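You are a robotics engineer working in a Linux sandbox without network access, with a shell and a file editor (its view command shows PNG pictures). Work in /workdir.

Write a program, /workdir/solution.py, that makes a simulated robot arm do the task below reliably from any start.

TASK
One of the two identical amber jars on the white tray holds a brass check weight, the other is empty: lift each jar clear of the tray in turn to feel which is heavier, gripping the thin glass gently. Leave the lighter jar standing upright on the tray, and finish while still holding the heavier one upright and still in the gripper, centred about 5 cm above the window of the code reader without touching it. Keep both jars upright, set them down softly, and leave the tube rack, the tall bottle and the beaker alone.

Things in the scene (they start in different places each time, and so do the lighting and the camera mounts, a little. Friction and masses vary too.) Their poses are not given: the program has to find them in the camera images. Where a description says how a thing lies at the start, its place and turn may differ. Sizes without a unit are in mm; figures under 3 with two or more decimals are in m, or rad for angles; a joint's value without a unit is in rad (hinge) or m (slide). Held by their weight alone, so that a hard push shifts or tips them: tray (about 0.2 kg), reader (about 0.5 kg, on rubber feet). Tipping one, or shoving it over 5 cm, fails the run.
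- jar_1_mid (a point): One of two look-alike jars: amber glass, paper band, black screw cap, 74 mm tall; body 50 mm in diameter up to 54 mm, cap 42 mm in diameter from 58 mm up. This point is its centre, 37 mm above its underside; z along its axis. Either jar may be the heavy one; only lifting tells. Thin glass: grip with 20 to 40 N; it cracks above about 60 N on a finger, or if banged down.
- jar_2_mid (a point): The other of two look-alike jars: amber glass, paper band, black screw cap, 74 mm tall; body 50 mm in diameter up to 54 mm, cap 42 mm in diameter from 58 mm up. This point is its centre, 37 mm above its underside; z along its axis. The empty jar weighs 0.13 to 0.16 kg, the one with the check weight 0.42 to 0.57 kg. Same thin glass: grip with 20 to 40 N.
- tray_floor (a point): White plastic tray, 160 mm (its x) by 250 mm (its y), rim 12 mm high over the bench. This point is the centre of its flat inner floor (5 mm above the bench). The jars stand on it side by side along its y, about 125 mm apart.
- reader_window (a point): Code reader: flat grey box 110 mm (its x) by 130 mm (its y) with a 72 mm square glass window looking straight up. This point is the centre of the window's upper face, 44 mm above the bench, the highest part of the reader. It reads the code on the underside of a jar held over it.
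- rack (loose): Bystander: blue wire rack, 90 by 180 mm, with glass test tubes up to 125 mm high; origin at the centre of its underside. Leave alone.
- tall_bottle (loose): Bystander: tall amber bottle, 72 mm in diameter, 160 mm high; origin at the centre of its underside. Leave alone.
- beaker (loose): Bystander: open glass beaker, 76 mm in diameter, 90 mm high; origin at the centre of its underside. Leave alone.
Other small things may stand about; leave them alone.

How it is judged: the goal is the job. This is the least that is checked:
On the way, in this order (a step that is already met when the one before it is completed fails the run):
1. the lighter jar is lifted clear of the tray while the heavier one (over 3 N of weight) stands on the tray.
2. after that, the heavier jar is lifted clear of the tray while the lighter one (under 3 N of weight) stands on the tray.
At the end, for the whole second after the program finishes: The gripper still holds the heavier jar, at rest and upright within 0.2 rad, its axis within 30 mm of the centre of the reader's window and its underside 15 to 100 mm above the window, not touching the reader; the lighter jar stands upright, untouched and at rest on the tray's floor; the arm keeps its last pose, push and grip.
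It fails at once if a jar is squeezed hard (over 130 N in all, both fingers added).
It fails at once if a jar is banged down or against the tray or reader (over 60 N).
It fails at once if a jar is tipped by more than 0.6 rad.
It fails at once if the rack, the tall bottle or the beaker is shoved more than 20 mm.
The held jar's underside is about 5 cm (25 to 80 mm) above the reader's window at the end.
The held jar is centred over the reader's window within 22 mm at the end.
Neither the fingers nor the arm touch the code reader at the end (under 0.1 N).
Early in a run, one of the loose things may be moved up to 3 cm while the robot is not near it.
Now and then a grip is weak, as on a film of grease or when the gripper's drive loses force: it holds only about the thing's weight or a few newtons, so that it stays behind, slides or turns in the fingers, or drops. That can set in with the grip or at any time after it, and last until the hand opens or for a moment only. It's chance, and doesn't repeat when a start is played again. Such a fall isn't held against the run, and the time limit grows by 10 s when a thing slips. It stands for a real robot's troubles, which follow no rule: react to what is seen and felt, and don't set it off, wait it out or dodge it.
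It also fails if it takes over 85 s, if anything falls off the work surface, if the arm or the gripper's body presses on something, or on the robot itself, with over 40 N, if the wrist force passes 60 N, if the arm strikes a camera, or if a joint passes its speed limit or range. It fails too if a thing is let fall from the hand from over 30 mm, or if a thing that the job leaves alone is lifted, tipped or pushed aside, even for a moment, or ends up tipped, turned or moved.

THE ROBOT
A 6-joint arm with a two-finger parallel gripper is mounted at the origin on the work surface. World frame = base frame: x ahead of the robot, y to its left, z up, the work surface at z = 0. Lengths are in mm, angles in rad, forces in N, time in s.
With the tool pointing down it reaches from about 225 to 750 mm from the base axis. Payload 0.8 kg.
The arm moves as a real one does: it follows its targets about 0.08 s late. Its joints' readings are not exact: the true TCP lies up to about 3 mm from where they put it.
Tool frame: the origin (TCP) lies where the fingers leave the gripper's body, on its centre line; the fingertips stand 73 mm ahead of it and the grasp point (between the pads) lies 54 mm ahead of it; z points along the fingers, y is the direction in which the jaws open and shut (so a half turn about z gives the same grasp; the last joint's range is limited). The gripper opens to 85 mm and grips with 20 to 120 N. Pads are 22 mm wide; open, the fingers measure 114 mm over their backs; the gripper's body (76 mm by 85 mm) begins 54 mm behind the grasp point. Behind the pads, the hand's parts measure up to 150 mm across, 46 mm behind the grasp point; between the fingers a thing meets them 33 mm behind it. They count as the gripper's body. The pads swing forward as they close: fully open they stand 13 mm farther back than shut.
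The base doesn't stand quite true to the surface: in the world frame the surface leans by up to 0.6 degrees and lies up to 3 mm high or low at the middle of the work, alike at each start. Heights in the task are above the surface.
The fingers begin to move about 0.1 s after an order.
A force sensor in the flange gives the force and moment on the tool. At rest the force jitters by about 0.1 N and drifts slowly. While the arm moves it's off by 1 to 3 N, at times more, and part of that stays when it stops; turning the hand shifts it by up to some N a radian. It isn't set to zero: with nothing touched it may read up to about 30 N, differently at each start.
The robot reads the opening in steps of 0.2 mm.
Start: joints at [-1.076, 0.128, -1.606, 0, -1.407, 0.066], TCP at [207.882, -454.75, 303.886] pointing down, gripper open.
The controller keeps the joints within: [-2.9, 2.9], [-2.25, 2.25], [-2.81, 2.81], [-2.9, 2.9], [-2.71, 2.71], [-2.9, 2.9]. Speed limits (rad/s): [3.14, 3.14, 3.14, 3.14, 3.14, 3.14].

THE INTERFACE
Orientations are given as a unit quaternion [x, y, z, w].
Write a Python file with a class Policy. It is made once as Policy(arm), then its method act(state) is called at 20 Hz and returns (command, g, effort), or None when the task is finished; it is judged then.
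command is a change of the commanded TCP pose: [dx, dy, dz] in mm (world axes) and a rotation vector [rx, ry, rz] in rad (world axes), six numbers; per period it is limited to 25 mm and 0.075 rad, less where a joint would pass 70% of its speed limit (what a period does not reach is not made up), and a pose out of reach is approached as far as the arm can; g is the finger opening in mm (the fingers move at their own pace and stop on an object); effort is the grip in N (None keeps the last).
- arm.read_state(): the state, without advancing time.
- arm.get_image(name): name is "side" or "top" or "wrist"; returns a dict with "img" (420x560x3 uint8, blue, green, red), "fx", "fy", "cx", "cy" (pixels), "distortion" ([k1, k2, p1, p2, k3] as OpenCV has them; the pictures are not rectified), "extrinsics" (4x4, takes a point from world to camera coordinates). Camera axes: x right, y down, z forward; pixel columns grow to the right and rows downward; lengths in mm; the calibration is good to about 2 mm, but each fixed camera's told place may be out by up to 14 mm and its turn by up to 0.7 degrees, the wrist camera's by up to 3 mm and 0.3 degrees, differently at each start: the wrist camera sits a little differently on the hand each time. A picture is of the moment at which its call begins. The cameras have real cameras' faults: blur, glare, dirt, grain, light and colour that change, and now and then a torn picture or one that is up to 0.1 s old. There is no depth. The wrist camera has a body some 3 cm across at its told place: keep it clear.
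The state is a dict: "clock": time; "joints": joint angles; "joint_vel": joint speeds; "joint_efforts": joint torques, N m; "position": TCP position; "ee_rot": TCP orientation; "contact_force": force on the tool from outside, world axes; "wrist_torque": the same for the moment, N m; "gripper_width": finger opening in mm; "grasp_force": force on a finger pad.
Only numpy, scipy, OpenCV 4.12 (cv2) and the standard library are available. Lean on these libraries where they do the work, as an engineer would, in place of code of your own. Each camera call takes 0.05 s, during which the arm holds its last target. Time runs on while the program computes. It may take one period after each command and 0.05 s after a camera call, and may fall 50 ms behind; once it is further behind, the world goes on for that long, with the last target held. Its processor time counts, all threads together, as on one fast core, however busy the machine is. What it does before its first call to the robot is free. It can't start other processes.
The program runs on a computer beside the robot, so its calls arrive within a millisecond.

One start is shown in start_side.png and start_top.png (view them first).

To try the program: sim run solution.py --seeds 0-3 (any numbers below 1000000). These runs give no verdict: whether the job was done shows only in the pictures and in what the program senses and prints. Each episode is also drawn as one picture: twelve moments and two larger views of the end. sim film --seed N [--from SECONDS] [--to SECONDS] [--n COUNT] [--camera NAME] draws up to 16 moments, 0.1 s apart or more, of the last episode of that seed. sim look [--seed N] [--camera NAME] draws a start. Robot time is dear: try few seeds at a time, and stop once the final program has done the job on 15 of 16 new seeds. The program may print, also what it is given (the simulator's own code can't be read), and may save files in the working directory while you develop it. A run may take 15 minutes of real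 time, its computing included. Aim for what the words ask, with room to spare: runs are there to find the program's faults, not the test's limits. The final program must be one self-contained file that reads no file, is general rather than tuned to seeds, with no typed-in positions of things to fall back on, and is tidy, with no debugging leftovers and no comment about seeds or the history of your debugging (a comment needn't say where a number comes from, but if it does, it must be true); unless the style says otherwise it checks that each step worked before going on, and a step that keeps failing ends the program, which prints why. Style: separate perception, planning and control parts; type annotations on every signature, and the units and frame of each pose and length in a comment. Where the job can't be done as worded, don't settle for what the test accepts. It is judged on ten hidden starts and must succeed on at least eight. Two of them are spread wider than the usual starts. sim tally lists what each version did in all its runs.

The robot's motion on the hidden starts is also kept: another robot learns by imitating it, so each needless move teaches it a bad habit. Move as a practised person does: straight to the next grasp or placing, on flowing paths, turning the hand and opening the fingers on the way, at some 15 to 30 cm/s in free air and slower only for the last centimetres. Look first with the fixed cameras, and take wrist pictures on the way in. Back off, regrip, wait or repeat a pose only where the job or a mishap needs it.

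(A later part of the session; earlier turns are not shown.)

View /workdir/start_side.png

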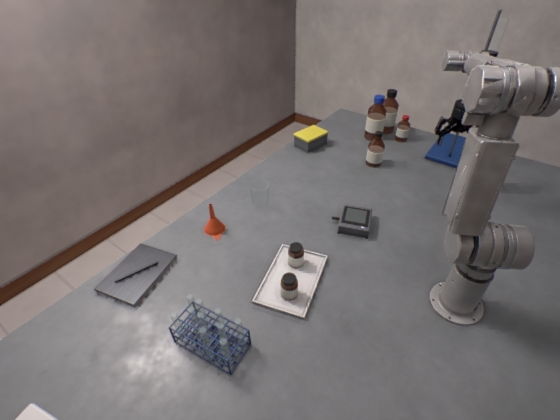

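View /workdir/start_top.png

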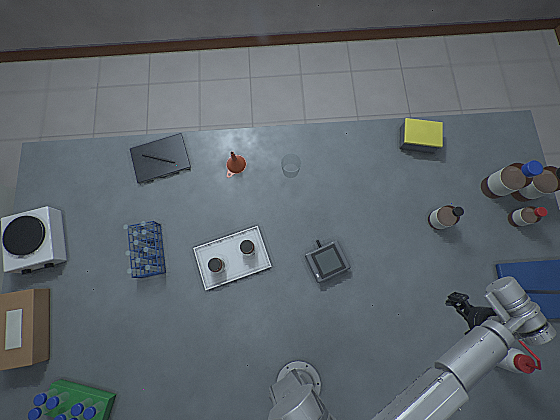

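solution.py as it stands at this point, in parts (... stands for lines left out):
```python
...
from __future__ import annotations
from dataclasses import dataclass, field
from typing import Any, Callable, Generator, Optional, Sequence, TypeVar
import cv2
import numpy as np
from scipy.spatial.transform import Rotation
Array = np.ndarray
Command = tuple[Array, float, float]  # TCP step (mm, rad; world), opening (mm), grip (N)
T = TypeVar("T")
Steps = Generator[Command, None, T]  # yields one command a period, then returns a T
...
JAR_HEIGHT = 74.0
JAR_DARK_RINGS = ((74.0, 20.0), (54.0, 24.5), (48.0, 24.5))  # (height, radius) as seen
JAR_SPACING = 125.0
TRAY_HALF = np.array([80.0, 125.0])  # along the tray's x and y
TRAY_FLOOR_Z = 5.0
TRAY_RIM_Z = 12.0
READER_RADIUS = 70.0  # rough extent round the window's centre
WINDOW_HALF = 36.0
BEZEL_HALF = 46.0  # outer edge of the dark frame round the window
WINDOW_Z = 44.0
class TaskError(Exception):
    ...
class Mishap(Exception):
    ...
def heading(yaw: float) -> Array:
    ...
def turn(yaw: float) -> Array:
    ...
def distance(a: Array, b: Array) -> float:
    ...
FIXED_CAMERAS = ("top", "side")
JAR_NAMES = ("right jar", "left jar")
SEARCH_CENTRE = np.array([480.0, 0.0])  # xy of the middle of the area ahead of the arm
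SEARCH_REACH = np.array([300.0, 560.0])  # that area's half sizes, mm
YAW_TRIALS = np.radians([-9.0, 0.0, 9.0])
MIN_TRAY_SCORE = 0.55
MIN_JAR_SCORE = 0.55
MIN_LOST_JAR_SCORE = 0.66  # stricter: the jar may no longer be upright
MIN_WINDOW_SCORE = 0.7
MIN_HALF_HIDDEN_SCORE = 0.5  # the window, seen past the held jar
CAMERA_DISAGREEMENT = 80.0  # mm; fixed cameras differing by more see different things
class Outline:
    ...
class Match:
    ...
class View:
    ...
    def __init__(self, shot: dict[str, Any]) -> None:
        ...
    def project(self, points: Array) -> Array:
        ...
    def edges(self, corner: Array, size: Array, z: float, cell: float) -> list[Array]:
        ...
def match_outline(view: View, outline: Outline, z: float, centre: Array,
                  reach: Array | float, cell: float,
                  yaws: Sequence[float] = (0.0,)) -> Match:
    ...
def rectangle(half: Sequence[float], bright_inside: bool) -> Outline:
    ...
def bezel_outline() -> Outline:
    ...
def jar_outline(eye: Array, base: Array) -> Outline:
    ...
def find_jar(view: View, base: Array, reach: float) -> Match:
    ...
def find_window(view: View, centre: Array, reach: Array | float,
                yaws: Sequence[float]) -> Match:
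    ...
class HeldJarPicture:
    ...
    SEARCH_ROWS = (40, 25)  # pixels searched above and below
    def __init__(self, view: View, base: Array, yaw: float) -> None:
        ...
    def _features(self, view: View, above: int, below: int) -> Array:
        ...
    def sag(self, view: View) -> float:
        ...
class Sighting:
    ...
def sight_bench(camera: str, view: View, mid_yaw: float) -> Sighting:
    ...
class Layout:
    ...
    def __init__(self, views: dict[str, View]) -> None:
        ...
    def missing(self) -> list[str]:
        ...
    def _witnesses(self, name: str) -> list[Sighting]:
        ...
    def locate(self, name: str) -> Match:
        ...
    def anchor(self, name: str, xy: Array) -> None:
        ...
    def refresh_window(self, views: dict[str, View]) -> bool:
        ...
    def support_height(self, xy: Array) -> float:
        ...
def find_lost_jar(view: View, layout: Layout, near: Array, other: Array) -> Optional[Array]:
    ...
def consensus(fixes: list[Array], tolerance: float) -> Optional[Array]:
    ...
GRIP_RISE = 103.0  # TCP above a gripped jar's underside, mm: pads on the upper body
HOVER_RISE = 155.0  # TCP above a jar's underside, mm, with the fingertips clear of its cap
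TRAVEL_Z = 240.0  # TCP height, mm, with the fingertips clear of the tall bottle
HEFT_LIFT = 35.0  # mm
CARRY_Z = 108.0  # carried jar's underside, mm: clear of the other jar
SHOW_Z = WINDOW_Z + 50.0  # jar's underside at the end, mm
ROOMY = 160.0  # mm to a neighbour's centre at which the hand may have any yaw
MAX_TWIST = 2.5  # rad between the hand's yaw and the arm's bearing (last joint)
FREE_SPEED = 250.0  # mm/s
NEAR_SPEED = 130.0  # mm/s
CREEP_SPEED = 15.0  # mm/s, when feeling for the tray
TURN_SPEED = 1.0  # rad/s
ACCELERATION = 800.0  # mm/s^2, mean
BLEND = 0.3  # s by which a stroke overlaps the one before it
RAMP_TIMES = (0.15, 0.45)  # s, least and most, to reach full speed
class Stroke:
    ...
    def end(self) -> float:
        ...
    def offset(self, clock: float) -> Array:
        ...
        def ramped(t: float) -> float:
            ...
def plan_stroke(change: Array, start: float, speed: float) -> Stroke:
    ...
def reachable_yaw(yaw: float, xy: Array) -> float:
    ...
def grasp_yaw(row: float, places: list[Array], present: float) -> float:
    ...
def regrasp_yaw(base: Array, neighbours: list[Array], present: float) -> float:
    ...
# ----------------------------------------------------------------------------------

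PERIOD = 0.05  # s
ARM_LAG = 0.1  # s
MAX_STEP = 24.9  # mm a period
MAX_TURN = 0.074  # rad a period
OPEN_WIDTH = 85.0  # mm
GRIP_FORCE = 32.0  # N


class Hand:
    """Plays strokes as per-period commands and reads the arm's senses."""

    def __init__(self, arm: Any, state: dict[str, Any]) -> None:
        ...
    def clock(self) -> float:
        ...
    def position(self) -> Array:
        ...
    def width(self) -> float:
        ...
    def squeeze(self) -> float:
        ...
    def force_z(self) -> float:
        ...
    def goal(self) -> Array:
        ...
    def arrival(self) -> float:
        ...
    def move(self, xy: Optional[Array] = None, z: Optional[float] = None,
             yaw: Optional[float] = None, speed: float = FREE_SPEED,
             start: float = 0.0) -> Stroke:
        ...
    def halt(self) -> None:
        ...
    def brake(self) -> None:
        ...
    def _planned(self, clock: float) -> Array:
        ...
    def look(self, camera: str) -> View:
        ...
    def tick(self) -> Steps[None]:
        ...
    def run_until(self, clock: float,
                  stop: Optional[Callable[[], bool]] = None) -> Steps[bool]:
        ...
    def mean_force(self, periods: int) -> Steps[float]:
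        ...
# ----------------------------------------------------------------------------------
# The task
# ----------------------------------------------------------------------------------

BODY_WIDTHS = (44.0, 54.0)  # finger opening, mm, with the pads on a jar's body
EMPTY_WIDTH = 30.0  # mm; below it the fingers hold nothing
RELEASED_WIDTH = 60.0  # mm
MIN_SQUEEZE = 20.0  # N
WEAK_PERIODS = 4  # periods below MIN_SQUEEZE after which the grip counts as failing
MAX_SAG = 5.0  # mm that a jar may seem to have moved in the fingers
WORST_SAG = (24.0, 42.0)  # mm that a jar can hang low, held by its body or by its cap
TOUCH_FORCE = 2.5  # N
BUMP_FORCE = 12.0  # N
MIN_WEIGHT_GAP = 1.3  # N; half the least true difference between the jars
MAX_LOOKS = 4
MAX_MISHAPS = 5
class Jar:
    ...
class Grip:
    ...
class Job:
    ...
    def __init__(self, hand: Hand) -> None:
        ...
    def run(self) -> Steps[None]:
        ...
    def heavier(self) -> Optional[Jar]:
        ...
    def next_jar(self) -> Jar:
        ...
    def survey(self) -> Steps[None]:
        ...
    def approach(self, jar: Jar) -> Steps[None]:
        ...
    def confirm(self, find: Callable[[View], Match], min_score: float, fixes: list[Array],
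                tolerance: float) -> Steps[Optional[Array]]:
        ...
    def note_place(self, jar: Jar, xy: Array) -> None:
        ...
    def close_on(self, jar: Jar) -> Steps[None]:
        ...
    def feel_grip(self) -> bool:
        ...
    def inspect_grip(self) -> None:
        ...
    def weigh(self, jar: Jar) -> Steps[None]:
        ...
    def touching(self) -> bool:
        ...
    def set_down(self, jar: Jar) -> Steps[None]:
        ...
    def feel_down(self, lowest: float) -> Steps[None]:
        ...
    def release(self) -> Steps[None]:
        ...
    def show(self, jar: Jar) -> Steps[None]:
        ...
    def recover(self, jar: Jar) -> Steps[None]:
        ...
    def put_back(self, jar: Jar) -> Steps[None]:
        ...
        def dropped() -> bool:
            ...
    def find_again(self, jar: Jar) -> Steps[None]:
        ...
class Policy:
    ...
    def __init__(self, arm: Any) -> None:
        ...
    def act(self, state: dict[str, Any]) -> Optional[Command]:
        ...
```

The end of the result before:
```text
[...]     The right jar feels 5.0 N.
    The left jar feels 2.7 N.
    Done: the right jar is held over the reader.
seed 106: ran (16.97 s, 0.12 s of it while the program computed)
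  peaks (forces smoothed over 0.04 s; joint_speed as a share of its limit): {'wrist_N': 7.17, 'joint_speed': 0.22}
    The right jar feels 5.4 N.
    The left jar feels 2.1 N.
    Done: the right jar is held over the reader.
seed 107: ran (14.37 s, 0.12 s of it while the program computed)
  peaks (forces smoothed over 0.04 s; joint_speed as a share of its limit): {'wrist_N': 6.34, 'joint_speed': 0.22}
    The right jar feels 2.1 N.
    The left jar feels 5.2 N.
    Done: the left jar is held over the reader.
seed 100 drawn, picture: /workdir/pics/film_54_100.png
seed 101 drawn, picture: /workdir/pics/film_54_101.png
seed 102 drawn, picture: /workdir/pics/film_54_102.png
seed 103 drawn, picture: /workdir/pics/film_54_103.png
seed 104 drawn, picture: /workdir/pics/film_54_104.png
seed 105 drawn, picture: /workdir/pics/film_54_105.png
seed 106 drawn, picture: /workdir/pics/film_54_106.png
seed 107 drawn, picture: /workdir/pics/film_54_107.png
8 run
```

```bash
cd /workdir; sim run solution.py --seeds 108-115 | grep -v printed; python3 - <<'E'
import cv2,glob,numpy as np
for k,r in enumerate((range(100,108),range(108,116))):
    I=[cv2.resize(cv2.imread(glob.glob(f'pics/film_*_{s}.png')[0])[675:],None,fx=.68,fy=.68,interpolation=cv2.INTER_AREA) for s in r]
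    cv2.imwrite(f'pics/end{k}.png',np.vstack([np.hstack(I[i:i+2]) for i in range(0,8,2)]))
E
```

View /workdir/pics/end0.png

View /workdir/pics/end1.png

```text
seed 108: ran (14.47 s, 0.12 s of it while the program computed)
  peaks (forces smoothed over 0.04 s; joint_speed as a share of its limit): {'wrist_N': 6.63, 'joint_speed': 0.24}
    The right jar feels 1.7 N.
    The left jar feels 5.0 N.
    Done: the left jar is held over the reader.
seed 109: ran (16.12 s, 0.12 s of it while the program computed)
  peaks (forces smoothed over 0.04 s; joint_speed as a share of its limit): {'wrist_N': 6.46, 'joint_speed': 0.26}
    The right jar feels 5.6 N.
    The left jar feels 2.6 N.
    Done: the right jar is held over the reader.
seed 110: ran (11.97 s, 0.12 s of it while the program computed)
  peaks (forces smoothed over 0.04 s; joint_speed as a share of its limit): {'wrist_N': 7.19, 'joint_speed': 0.25}
    The right jar feels 2.2 N.
    The left jar feels 5.9 N.
    Done: the left jar is held over the reader.
seed 111: ran (14.22 s, 0.12 s of it while the program computed)
  peaks (forces smoothed over 0.04 s; joint_speed as a share of its limit): {'wrist_N': 6.64, 'joint_speed': 0.26}
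    The right jar feels 1.3 N.
    The left jar feels 5.4 N.
    Done: the left jar is held over the reader.
seed 112: ran (16.87 s, 0.12 s of it while the program computed)
  peaks (forces smoothed over 0.04 s; joint_speed as a share of its limit): {'wrist_N': 6.14, 'joint_speed': 0.28}
    The right jar feels 5.2 N.
    The left jar feels 2.0 N.
    Done: the right jar is held over the reader.
seed 113: ran (16.97 s, 0.12 s of it while the program computed)
  peaks (forces smoothed over 0.04 s; joint_speed as a share of its limit): {'wrist_N': 7.12, 'joint_speed': 0.24}
    The right jar feels 5.7 N.
    The left jar feels 2.3 N.
    Done: the right jar is held over the reader.
seed 114: ran (15.97 s, 0.12 s of it while the program computed)
  peaks (forces smoothed over 0.04 s; joint_speed as a share of its limit): {'wrist_N': 7.03, 'joint_speed': 0.22}
    The right jar feels 5.6 N.
    The left jar feels 2.3 N.
    Done: the right jar is held over the reader.
seed 115: ran (13.32 s, 0.12 s of it while the program computed)
  peaks (forces smoothed over 0.04 s; joint_speed as a share of its limit): {'wrist_N': 6.59, 'joint_speed': 0.2}
    The right jar feels 1.8 N.
    The left jar feels 5.3 N.
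    Done: the left jar is held over the reader.
seed 108 drawn, picture: /workdir/pics/film_62_108.png
seed 109 drawn, picture: /workdir/pics/film_62_109.png
seed 110 drawn, picture: /workdir/pics/film_62_110.png
seed 111 drawn, picture: /workdir/pics/film_62_111.png
seed 112 drawn, picture: /workdir/pics/film_62_112.png
seed 113 drawn, picture: /workdir/pics/film_62_113.png
seed 114 drawn, picture: /workdir/pics/film_62_114.png
seed 115 drawn, picture: /workdir/pics/film_62_115.png
8 run
```

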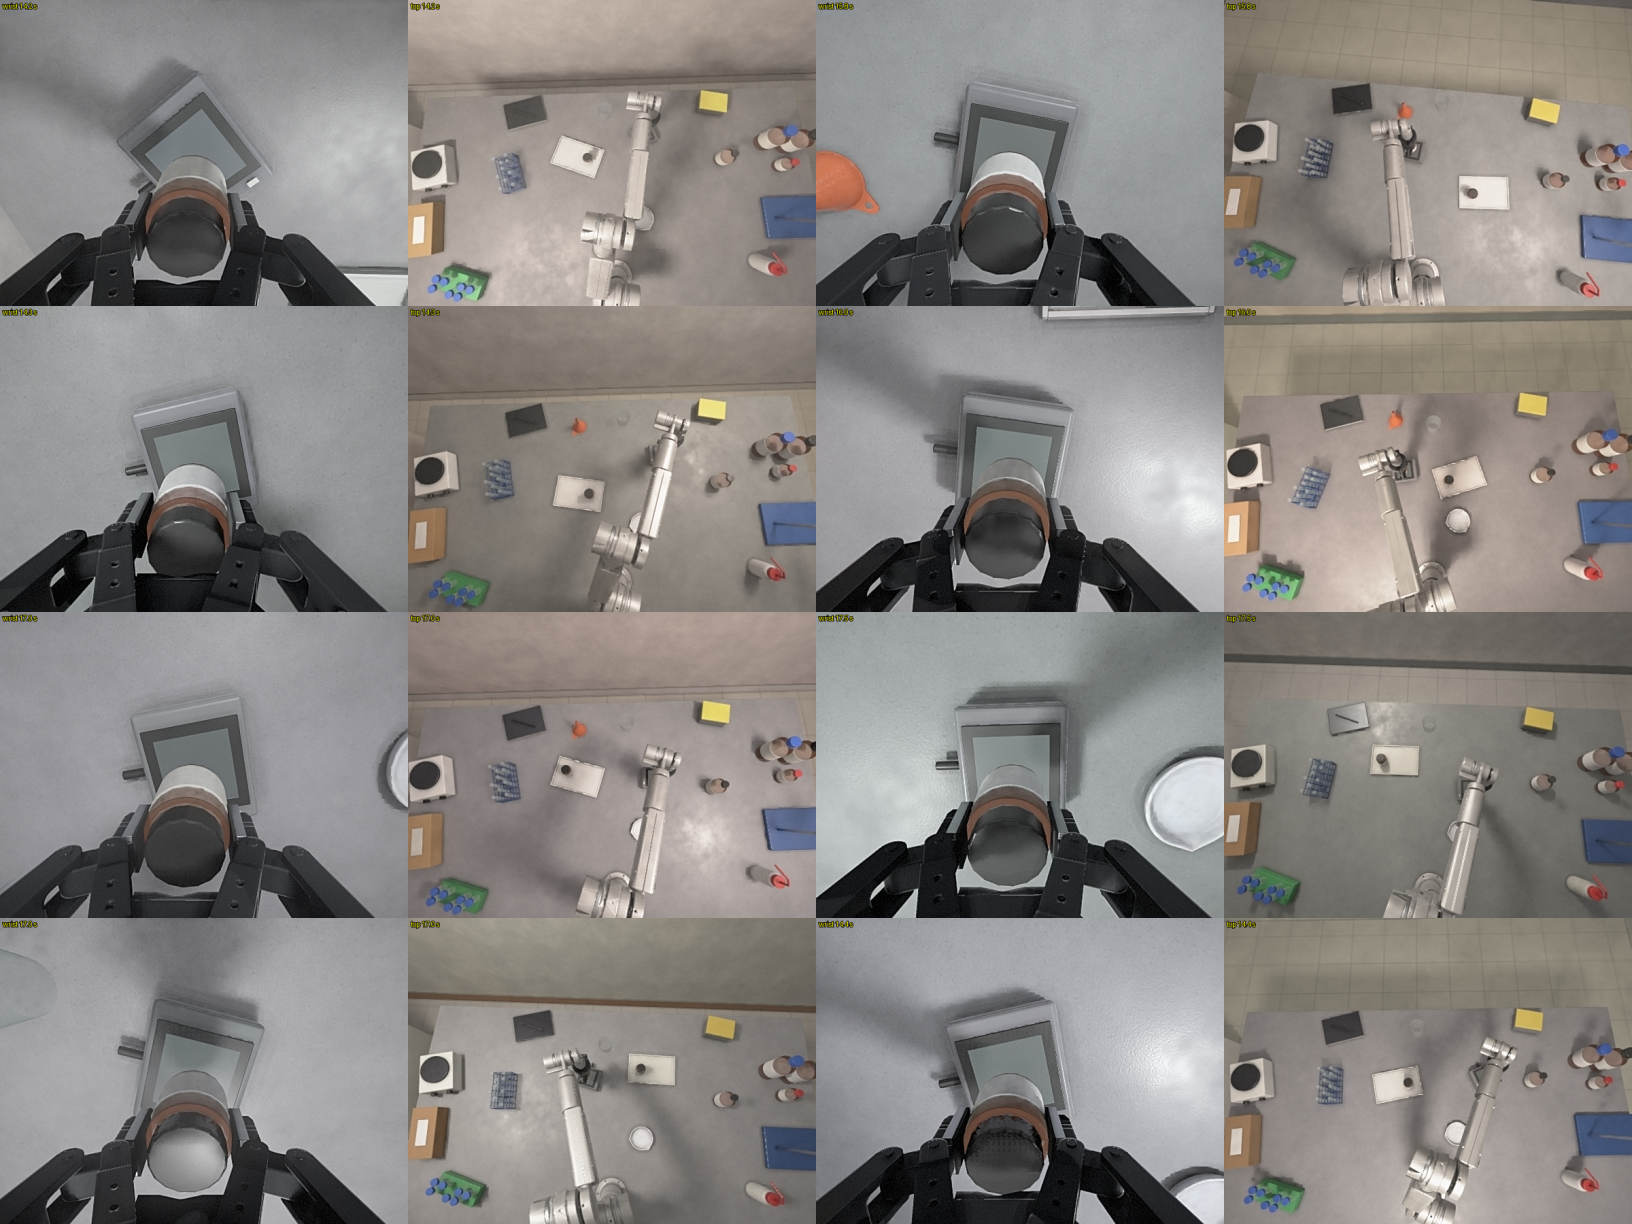

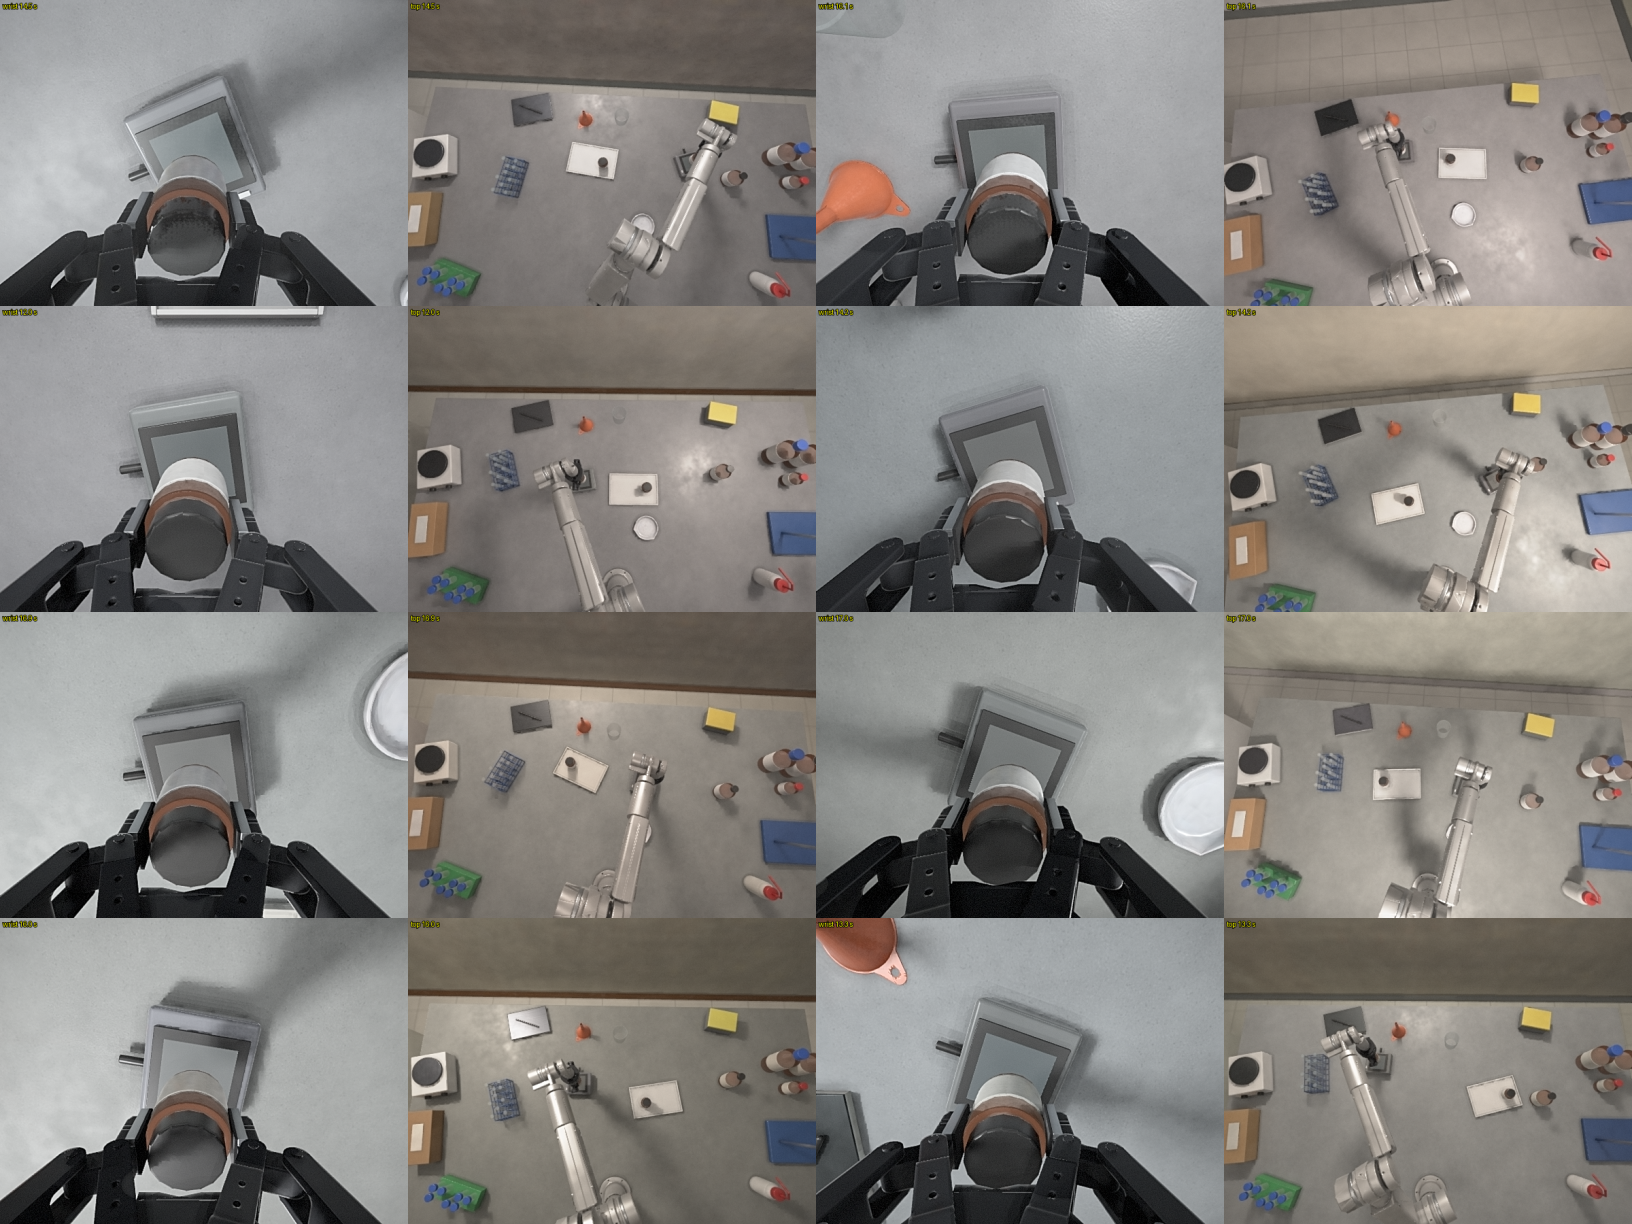

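```bash
cd /workdir; python3 - <<'E'
import pickle
from solution import *
for name,f,t0 in(('left behind','24395841490',4.4),('fell over','24417557469',10.1),('on reader','24446663982',11.6),('put back','24483965660',15.0)):
    log,im=pickle.load(open(f'data/r_{f}.pkl','rb'));L=Layout({v['name']:View(v) for v in im[:2]})
    w=[v for v in im if v['name']=='wrist'];n=JAR_NAMES[0];L.anchor(n,find_jar(View(w[1]),np.append(L.locate(n).xy,5),45).xy)
    fx=[v for v in im[2:] if v['name']!='wrist' and v['st']['clock']<t0]
    if fx:L.refresh_window({v['name']:View(v) for v in fx})
    v=next(v for v in w if v['st']['clock']>t0);p=v['st']['position']
    o=max((L.locate(n).xy for n in JAR_NAMES),key=lambda q:distance(q,p))
    b=find_lost_jar(View(v),L,p[:2],o)
    print(name,p.round(),None if b is None else (b.round(),round(regrasp_yaw(b,[o,L.locate('window').xy],-1.5),2)))
print('max pad force',max(s['grasp_force'] for f in __import__('glob').glob('data/r_*') for s in pickle.load(open(f,'rb'))[0]))
E
sim tally | tail -8; grep -nE "seed|open\(|pickle" solution.py; rm -rf __pycache__
```

```text
left behind [ 619. -223.  162.] (array([ 619., -223.,    5.]), -1.71)
fell over [431. 156. 211.] None
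on reader [461. 196. 198.] (array([482., 195.,  44.]), -1.5)
put back [544. 134. 162.] (array([544., 132.,   5.]), -2.0)
max pad force 45.99891619523987
version 6, dev/probe2.py: 2 runs, on seeds 5,9; peak wrist force 0 N, highest fall 0 mm, largest shift of a thing to be left alone 0 mm
version 7, dev/probe2.py: 2 runs, on seeds 5,9; peak wrist force 12 N, highest fall 0 mm, largest shift of a thing to be left alone 4 mm
version 8, dev/rec.py: 8 runs, on seeds 10-17; peak wrist force 8 N, highest fall 1 mm, largest shift of a thing to be left alone 590 mm
version 9, dev/rec.py: 1 runs, on seeds 18; peak wrist force 6 N, highest fall 1 mm, largest shift of a thing to be left alone 323 mm
version 10, dev/rec.py: 1 runs, on seeds 19; peak wrist force 7 N, highest fall 81 mm, largest shift of a thing to be left alone 326 mm
version 11, dev/rec.py: 1 runs, on seeds 20; peak wrist force 7 N, highest fall 29 mm, largest shift of a thing to be left alone 521 mm
version 12, dev/rec.py: 1 runs, on seeds 21; peak wrist force 7 N, highest fall 1 mm, largest shift of a thing to be left alone 310 mm
version 13, solution.py as it stands: 16 runs, on seeds 100-115; peak wrist force 7 N, highest fall 1 mm, largest shift of a thing to be left alone 582 mm
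```

```bash
cd /workdir; sim tally | head -6; python3 - <<'E'
import pickle,glob,numpy as np
for f in sorted(glob.glob('data/r_*')):
    log,im=pickle.load(open(f,'rb'))
    G=[b['position'] for a,b in zip(log,log[1:]) if a['g']>0 and b['g']==0]
    k=max(log,key=lambda s:s['grasp_force'])
    print(f,'grasp-to-end',[int(np.linalg.norm(log[-1]['position']-g)) for g in G],'pad max %.0f at %.2f, ticks>40: %d'%(k['grasp_force'],k['clock'],sum(s['grasp_force']>40 for s in log)))
E
```

```text
versions 1-1: 2 runs
version 2, dev/probe0.py: 14 runs, on seeds 2-15; peak wrist force 0 N, highest fall 0 mm, largest shift of a thing to be left alone 0 mm
version 3, dev/probe1.py: 4 runs, on seeds 0-3; peak wrist force 3 N, highest fall 0 mm, largest shift of a thing to be left alone 0 mm
version 4, dev/rec.py: 4 runs, on seeds 0-3; peak wrist force 8 N, highest fall 1 mm, largest shift of a thing to be left alone 603 mm
version 5, dev/rec.py: 6 runs, on seeds 4-9; peak wrist force 7 N, highest fall 1 mm, largest shift of a thing to be left alone 560 mm
version 6, dev/probe2.py: 2 runs, on seeds 5,9; peak wrist force 0 N, highest fall 0 mm, largest shift of a thing to be left alone 0 mm
data/r_23953738544.pkl grasp-to-end [509, 602] pad max 34 at 13.85, ticks>40: 0
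data/r_23955878082.pkl grasp-to-end [510, 393] pad max 36 at 9.85, ticks>40: 0
data/r_23955984419.pkl grasp-to-end [388, 508, 388] pad max 34 at 15.65, ticks>40: 0
data/r_23957828653.pkl grasp-to-end [521, 427, 520] pad max 34 at 5.80, ticks>40: 0
data/r_24160294208.pkl grasp-to-end [659, 546] pad max 34 at 9.38, ticks>40: 0
data/r_24160758548.pkl grasp-to-end [385, 495] pad max 34 at 11.12, ticks>40: 0
data/r_24161490982.pkl grasp-to-end [630, 517] pad max 34 at 9.28, ticks>40: 0
data/r_24167291155.pkl grasp-to-end [456, 567, 456] pad max 34 at 7.17, ticks>40: 0
data/r_24180209441.pkl grasp-to-end [444, 560] pad max 34 at 10.57, ticks>40: 0
data/r_24181797939.pkl grasp-to-end [424, 312, 424] pad max 34 at 5.97, ticks>40: 0
data/r_24321639648.pkl grasp-to-end [482, 367] pad max 34 at 9.07, ticks>40: 0
data/r_24323101056.pkl grasp-to-end [526, 427] pad max 34 at 6.03, ticks>40: 0
data/r_24323664813.pkl grasp-to-end [466, 589] pad max 34 at 10.93, ticks>40: 0
data/r_24331375889.pkl grasp-to-end [368, 484, 369] pad max 36 at 6.58, ticks>40: 0
data/r_24345476358.pkl grasp-to-end [210, 319, 209] pad max 35 at 6.42, ticks>40: 0
data/r_24346653904.pkl grasp-to-end [562, 447, 562] pad max 46 at 15.41, ticks>40: 30
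data/r_24347160376.pkl grasp-to-end [532, 421, 532] pad max 35 at 5.33, ticks>40: 0
data/r_24353170678.pkl grasp-to-end [305, 422, 305] pad max 35 at 6.38, ticks>40: 0
data/r_24395841490.pkl grasp-to-end [413, 413, 324] pad max 34 at 14.22, ticks>40: 0
data/r_24417557469.pkl grasp-to-end [447, 344] pad max 34 at 8.96, ticks>40: 0
data/r_24446663982.pkl grasp-to-end [649, 520, 53] pad max 35 at 9.12, ticks>40: 0
data/r_24483965660.pkl grasp-to-end [310, 419, 309, 307] pad max 39 at 7.06, ticks>40: 0
```

```bash
cd /workdir; python3 - <<'E'
import pickle,numpy as np
np.set_printoptions(suppress=True,precision=1)
for f,a,b in(('24346653904',14.2,16.3),('24483965660',6.0,7.2)):
    log,im=pickle.load(open(f'data/r_{f}.pkl','rb'));print(f)
    for s in log:
        if a<s['clock']<b:print('%.2f'%s['clock'],s['position'],s['contact_force'],round(s['gripper_width'],1),round(s['grasp_force'],1))
E
```

```text
24346653904
14.21 [611.9 -79.5 211.2] [ 3.7  2.7 -8.1] 47.9 33.9
14.26 [612.  -67.  211.2] [ 4.2  3.1 -5.9] 47.9 33.9
14.31 [612.2 -54.6 211.3] [ 4.3  1.4 -7.4] 47.9 33.9
14.36 [612.3 -42.1 211.3] [ 2.3  1.9 -9.2] 46.7 42.8
14.41 [612.5 -29.6 211.2] [ 3.2  2.4 -6.4] 46.7 45.9
14.46 [612.6 -17.1 211.2] [ 0.9  1.7 -6.7] 46.7 45.9
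14.51 [612.8  -4.6 211.2] [ 1.7  1.8 -6.4] 46.7 45.9
14.56 [612.7   7.9 211.2] [ 2.1  1.1 -8. ] 46.7 45.9
14.61 [612.7  20.3 211.3] [ 2.8  0.6 -7.2] 46.7 45.9
14.66 [612.9  32.8 211.4] [ 2.6  0.7 -7.2] 46.7 45.9
14.71 [613.1  45.3 211.5] [ 1.5  0.3 -5.7] 46.7 45.9
14.76 [613.3  57.8 211.5] [ 2.5  1.  -6.7] 46.7 45.9
14.81 [613.4  70.3 211.5] [ 2.5  2.8 -6.6] 46.7 45.9
14.86 [613.6  82.7 211.5] [ 3.5  1.6 -6.2] 46.7 45.9
14.91 [613.7  95.2 211.5] [ 3.1  2.7 -6.2] 46.7 45.9
14.96 [613.9 107.7 211.5] [ 1.4  1.6 -5.8] 46.7 45.9
15.01 [614.1 120.2 211.5] [ 1.8  0.7 -4.2] 46.7 45.9
15.06 [614.2 132.7 211.5] [ 2.9 -0.6 -5. ] 46.7 45.9
15.11 [614.4 145.2 211.5] [ 4.7  0.5 -4.9] 46.7 45.9
15.16 [614.5 157.6 211.5] [ 2.5  0.8 -5.4] 46.7 45.9
15.21 [614.7 170.1 211.5] [ 2.   3.1 -4. ] 46.7 45.9
15.26 [614.9 182.5 211.5] [ 2.4  2.9 -5.3] 46.7 45.9
15.31 [615.1 194.5 211.2] [ 3.7  4.2 -7.1] 46.7 46.0
15.41 [615.1 211.2 208.2] [ 2.4  0.6 -3.8] 46.7 46.0
15.46 [615.5 217.9 204.4] [ 2.5  1.2 -4.9] 46.7 46.0
15.51 [616.  224.9 199.3] [ 3.8  3.3 -6.5] 46.7 45.9
15.56 [616.1 228.7 196.1] [ 2.8  2.6 -7.2] 46.7 45.9
15.61 [616.7 229.6 195.3] [ 2.3  3.2 -6.6] 46.7 45.9
15.66 [617.4 229.6 195.9] [ 2.4  2.7 -6.1] 46.7 45.9
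15.71 [617.9 229.4 196.6] [ 2.3  2.2 -6.5] 46.7 46.0
15.76 [618.2 229.1 196.8] [ 2.6  2.5 -6.4] 46.7 46.0
15.81 [618.3 228.8 196.9] [ 2.3  2.7 -6.4] 46.7 46.0
15.86 [618.3 228.6 196.9] [ 2.4  2.5 -6.4] 46.7 46.0
24483965660
6.01 [542.2 134.7 143.3] [-2.6  1.4 -4.8] 46.9 38.1
6.06 [542.2 134.7 142.1] [-3.7  1.2 -4.5] 46.9 38.1
6.11 [542.5 134.8 138.9] [-3.9  2.  -2.8] 46.9 38.1
6.16 [542.8 134.9 133.4] [-4.   2.4 -3.9] 46.9 38.2
6.21 [542.6 134.8 126.5] [-3.5  2.8 -4.5] 46.9 38.2
6.26 [542.  134.7 119.6] [-3.8  1.2 -4.9] 46.9 38.1
6.31 [541.3 134.5 114.2] [-3.8  1.3 -7.2] 46.9 38.1
6.36 [541.  134.4 111.2] [-2.7  1.6 -6.5] 46.9 38.1
6.41 [541.2 134.4 110.3] [-3.   1.8 -5.9] 46.9 38.1
6.46 [541.6 134.5 110.2] [-3.1  1.2 -4.7] 46.9 38.1
6.51 [541.9 134.6 110.2] [-2.7  1.1 -5.3] 46.9 38.1
6.56 [542.1 134.7 110.1] [-2.4  0.9 -5.4] 46.9 38.1
6.61 [542.2 134.7 110. ] [-3.   1.3 -5.7] 46.9 38.1
6.66 [542.2 134.7 110. ] [-3.   1.1 -5.6] 46.9 38.1
6.71 [542.2 134.7 110. ] [-3.  1. -5.] 46.9 38.1
6.76 [542.2 134.7 110. ] [-3.   1.4 -5.2] 46.9 38.1
6.81 [542.2 134.7 109.9] [-3.1  1.1 -5.1] 46.9 38.1
6.86 [542.3 134.8 109.7] [-3.2  1.5 -5.1] 46.9 38.1
6.91 [542.4 134.8 109.3] [-2.8  1.3 -5.5] 46.9 38.1
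6.96 [542.6 134.8 108.8] [-3.7  0.9  1. ] 46.9 38.8
7.01 [542.8 134.9 108.7] [-4.5  1.   6.6] 46.9 39.3
7.06 [542.9 134.9 108.7] [-4.4  0.6  6.9] 46.9 39.4
7.11 [542.9 134.9 108.8] [-2.8  1.6 -2.8] 46.9 38.4
7.16 [542.9 134.9 109. ] [-1.8  1.4  0.7] 52.7 0.0
```

```bash
cd /workdir; sed -i 's/^GRIP_FORCE = 32.0  # N/GRIP_FORCE = 26.0  # N; low in the allowed range, as a jar that slides wedges the pads/;s/^MIN_SQUEEZE = 20.0/MIN_SQUEEZE = 17.0/' solution.py; grep -n "^GRIP_FORCE\|^MIN_SQUEEZE" solution.py
f(){ sim run solution.py --seeds $1 | grep -v "printed\|drawn" | sed 's/  peaks.*limit)://' | awk '/^seed/{printf "\n"}{gsub(/^ +/," ");printf "%s",$0}'; }; f 200-207
```

```text
428:GRIP_FORCE = 26.0  # N; low in the allowed range, as a jar that slides wedges the pads
545:MIN_SQUEEZE = 17.0  # N

seed 200: ran (16.52 s, 0.12 s of it while the program computed) {'wrist_N': 7.08, 'joint_speed': 0.27} The right jar feels 6.1 N. The left jar feels 2.0 N. Done: the right jar is held over the reader.
seed 201: ran (14.72 s, 0.12 s of it while the program computed) {'wrist_N': 6.94, 'joint_speed': 0.22} The right jar feels 2.3 N. The left jar feels 5.3 N. Done: the left jar is held over the reader.
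seed 202: ran (14.97 s, 0.12 s of it while the program computed) {'wrist_N': 6.28, 'joint_speed': 0.23} The right jar feels 1.8 N. The left jar feels 4.6 N. Done: the left jar is held over the reader.
seed 203: ran (15.26 s, 0.11 s of it while the program computed) {'wrist_N': 6.81, 'joint_speed': 0.25} The right jar feels 2.3 N. The left jar feels 4.9 N. Done: the left jar is held over the reader.
seed 204: ran (18.52 s, 0.12 s of it while the program computed) {'wrist_N': 7.06, 'joint_speed': 0.29} The right jar feels 5.8 N. The left jar feels 1.9 N. Done: the right jar is held over the reader.
seed 205: ran (16.62 s, 0.12 s of it while the program computed) {'wrist_N': 6.15, 'joint_speed': 0.28} The right jar feels 5.3 N. The left jar feels 1.6 N. Done: the right jar is held over the reader.
seed 206: ran (15.07 s, 0.12 s of it while the program computed) {'wrist_N': 7.38, 'joint_speed': 0.26} The right jar feels 2.2 N. The left jar feels 6.2 N. Done: the left jar is held over the reader.
seed 207: ran (18.37 s, 0.12 s of it while the program computed) {'wrist_N': 6.52, 'joint_speed': 0.26} The right jar feels 5.4 N. The left jar feels 1.6 N. Done: the right jar is held over the reader.8 run
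```

```bash
cd /workdir; sim run solution.py --seeds 208-215 | grep -v "printed\|drawn" | sed 's/  peaks.*limit)://' | awk '/^seed/{printf "\n"}{gsub(/^ +/," ");printf "%s",$0}'; echo; sim tally | tail -2; python3 - <<'E'
import cv2,glob,numpy as np
I=[cv2.resize(cv2.imread(glob.glob(f'pics/film_*_{s}.png')[0])[675:],None,fx=.5,fy=.5,interpolation=cv2.INTER_AREA) for s in range(200,216)]
I+=[I[0]*0]*2
cv2.imwrite('pics/end0.png',np.vstack([np.hstack(I[i:i+3]) for i in range(0,18,3)]))
E
```

View /workdir/pics/end0.png

```text

seed 208: ran (17.77 s, 0.12 s of it while the program computed) {'wrist_N': 6.13, 'joint_speed': 0.26} The right jar feels 4.5 N. The left jar feels 1.9 N. Done: the right jar is held over the reader.
seed 209: ran (17.02 s, 0.12 s of it while the program computed) {'wrist_N': 6.73, 'joint_speed': 0.34} The right jar feels 5.1 N. The left jar feels 1.5 N. Done: the right jar is held over the reader.
seed 210: ran (16.62 s, 0.12 s of it while the program computed) {'wrist_N': 6.24, 'joint_speed': 0.25} The right jar feels 5.2 N. The left jar feels 2.4 N. Done: the right jar is held over the reader.
seed 211: ran (18.22 s, 0.12 s of it while the program computed) {'wrist_N': 7.13, 'joint_speed': 0.24} The right jar feels 6.3 N. The left jar feels 0.7 N. Done: the right jar is held over the reader.
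seed 212: ran (17.11 s, 0.11 s of it while the program computed) {'wrist_N': 6.04, 'joint_speed': 0.23} The right jar feels 5.2 N. The left jar feels 1.9 N. Done: the right jar is held over the reader.
seed 213: ran (13.07 s, 0.12 s of it while the program computed) {'wrist_N': 7.24, 'joint_speed': 0.25} The right jar feels 2.4 N. The left jar feels 5.5 N. Done: the left jar is held over the reader.
seed 214: ran (14.12 s, 0.12 s of it while the program computed) {'wrist_N': 7.02, 'joint_speed': 0.19} The right jar feels 2.4 N. The left jar feels 5.0 N. Done: the left jar is held over the reader.
seed 215: ran (15.32 s, 0.12 s of it while the program computed) {'wrist_N': 7.25, 'joint_speed': 0.24} The right jar feels 2.5 N. The left jar feels 6.0 N. Done: the left jar is held over the reader.8 run
version 13, solution.py: 16 runs, on seeds 100-115; peak wrist force 7 N, highest fall 1 mm, largest shift of a thing to be left alone 582 mm
version 14, solution.py as it stands: 16 runs, on seeds 200-215; peak wrist force 7 N, highest fall 1 mm, largest shift of a thing to be left alone 650 mm
```

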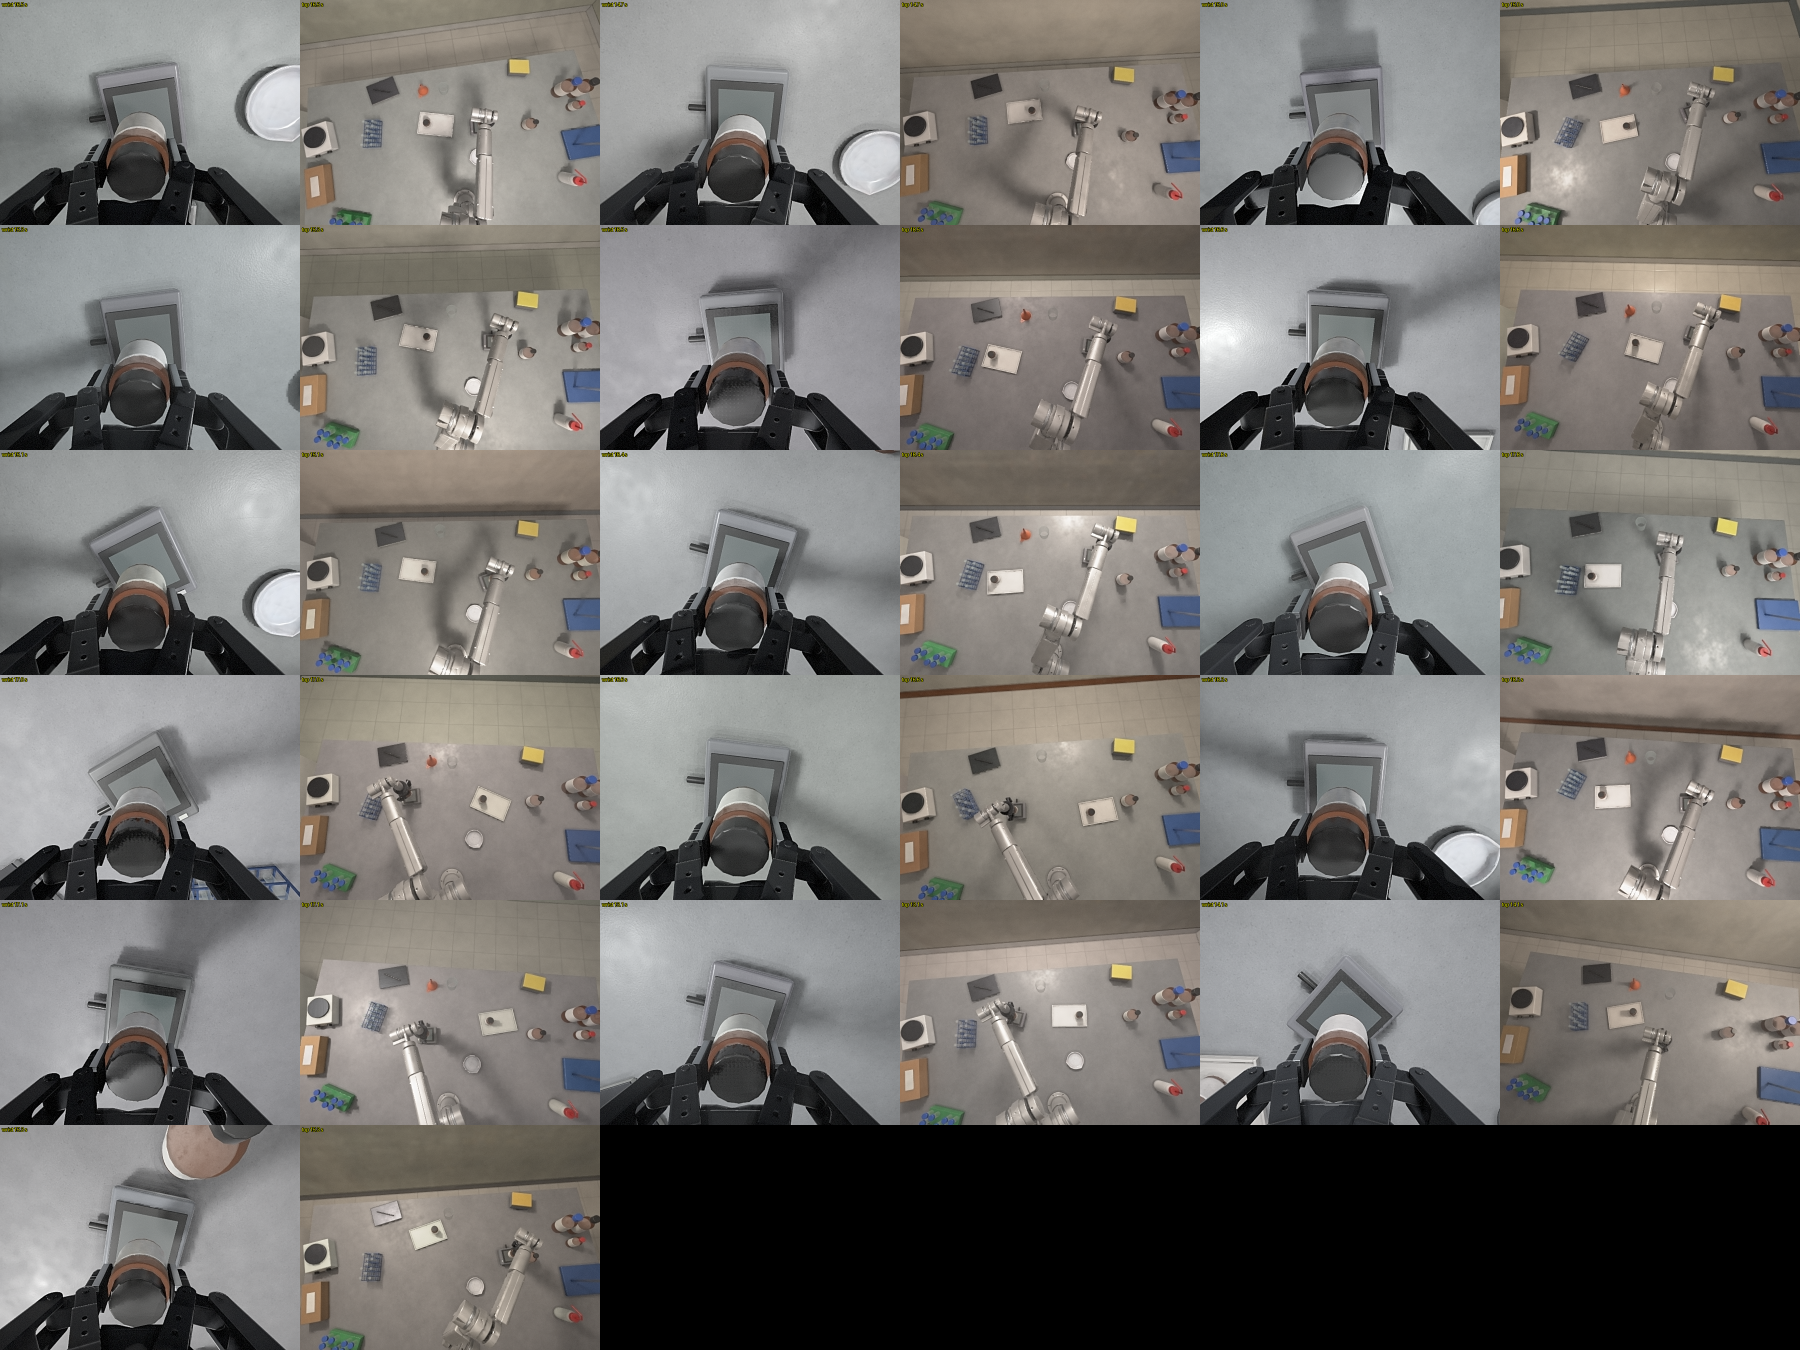

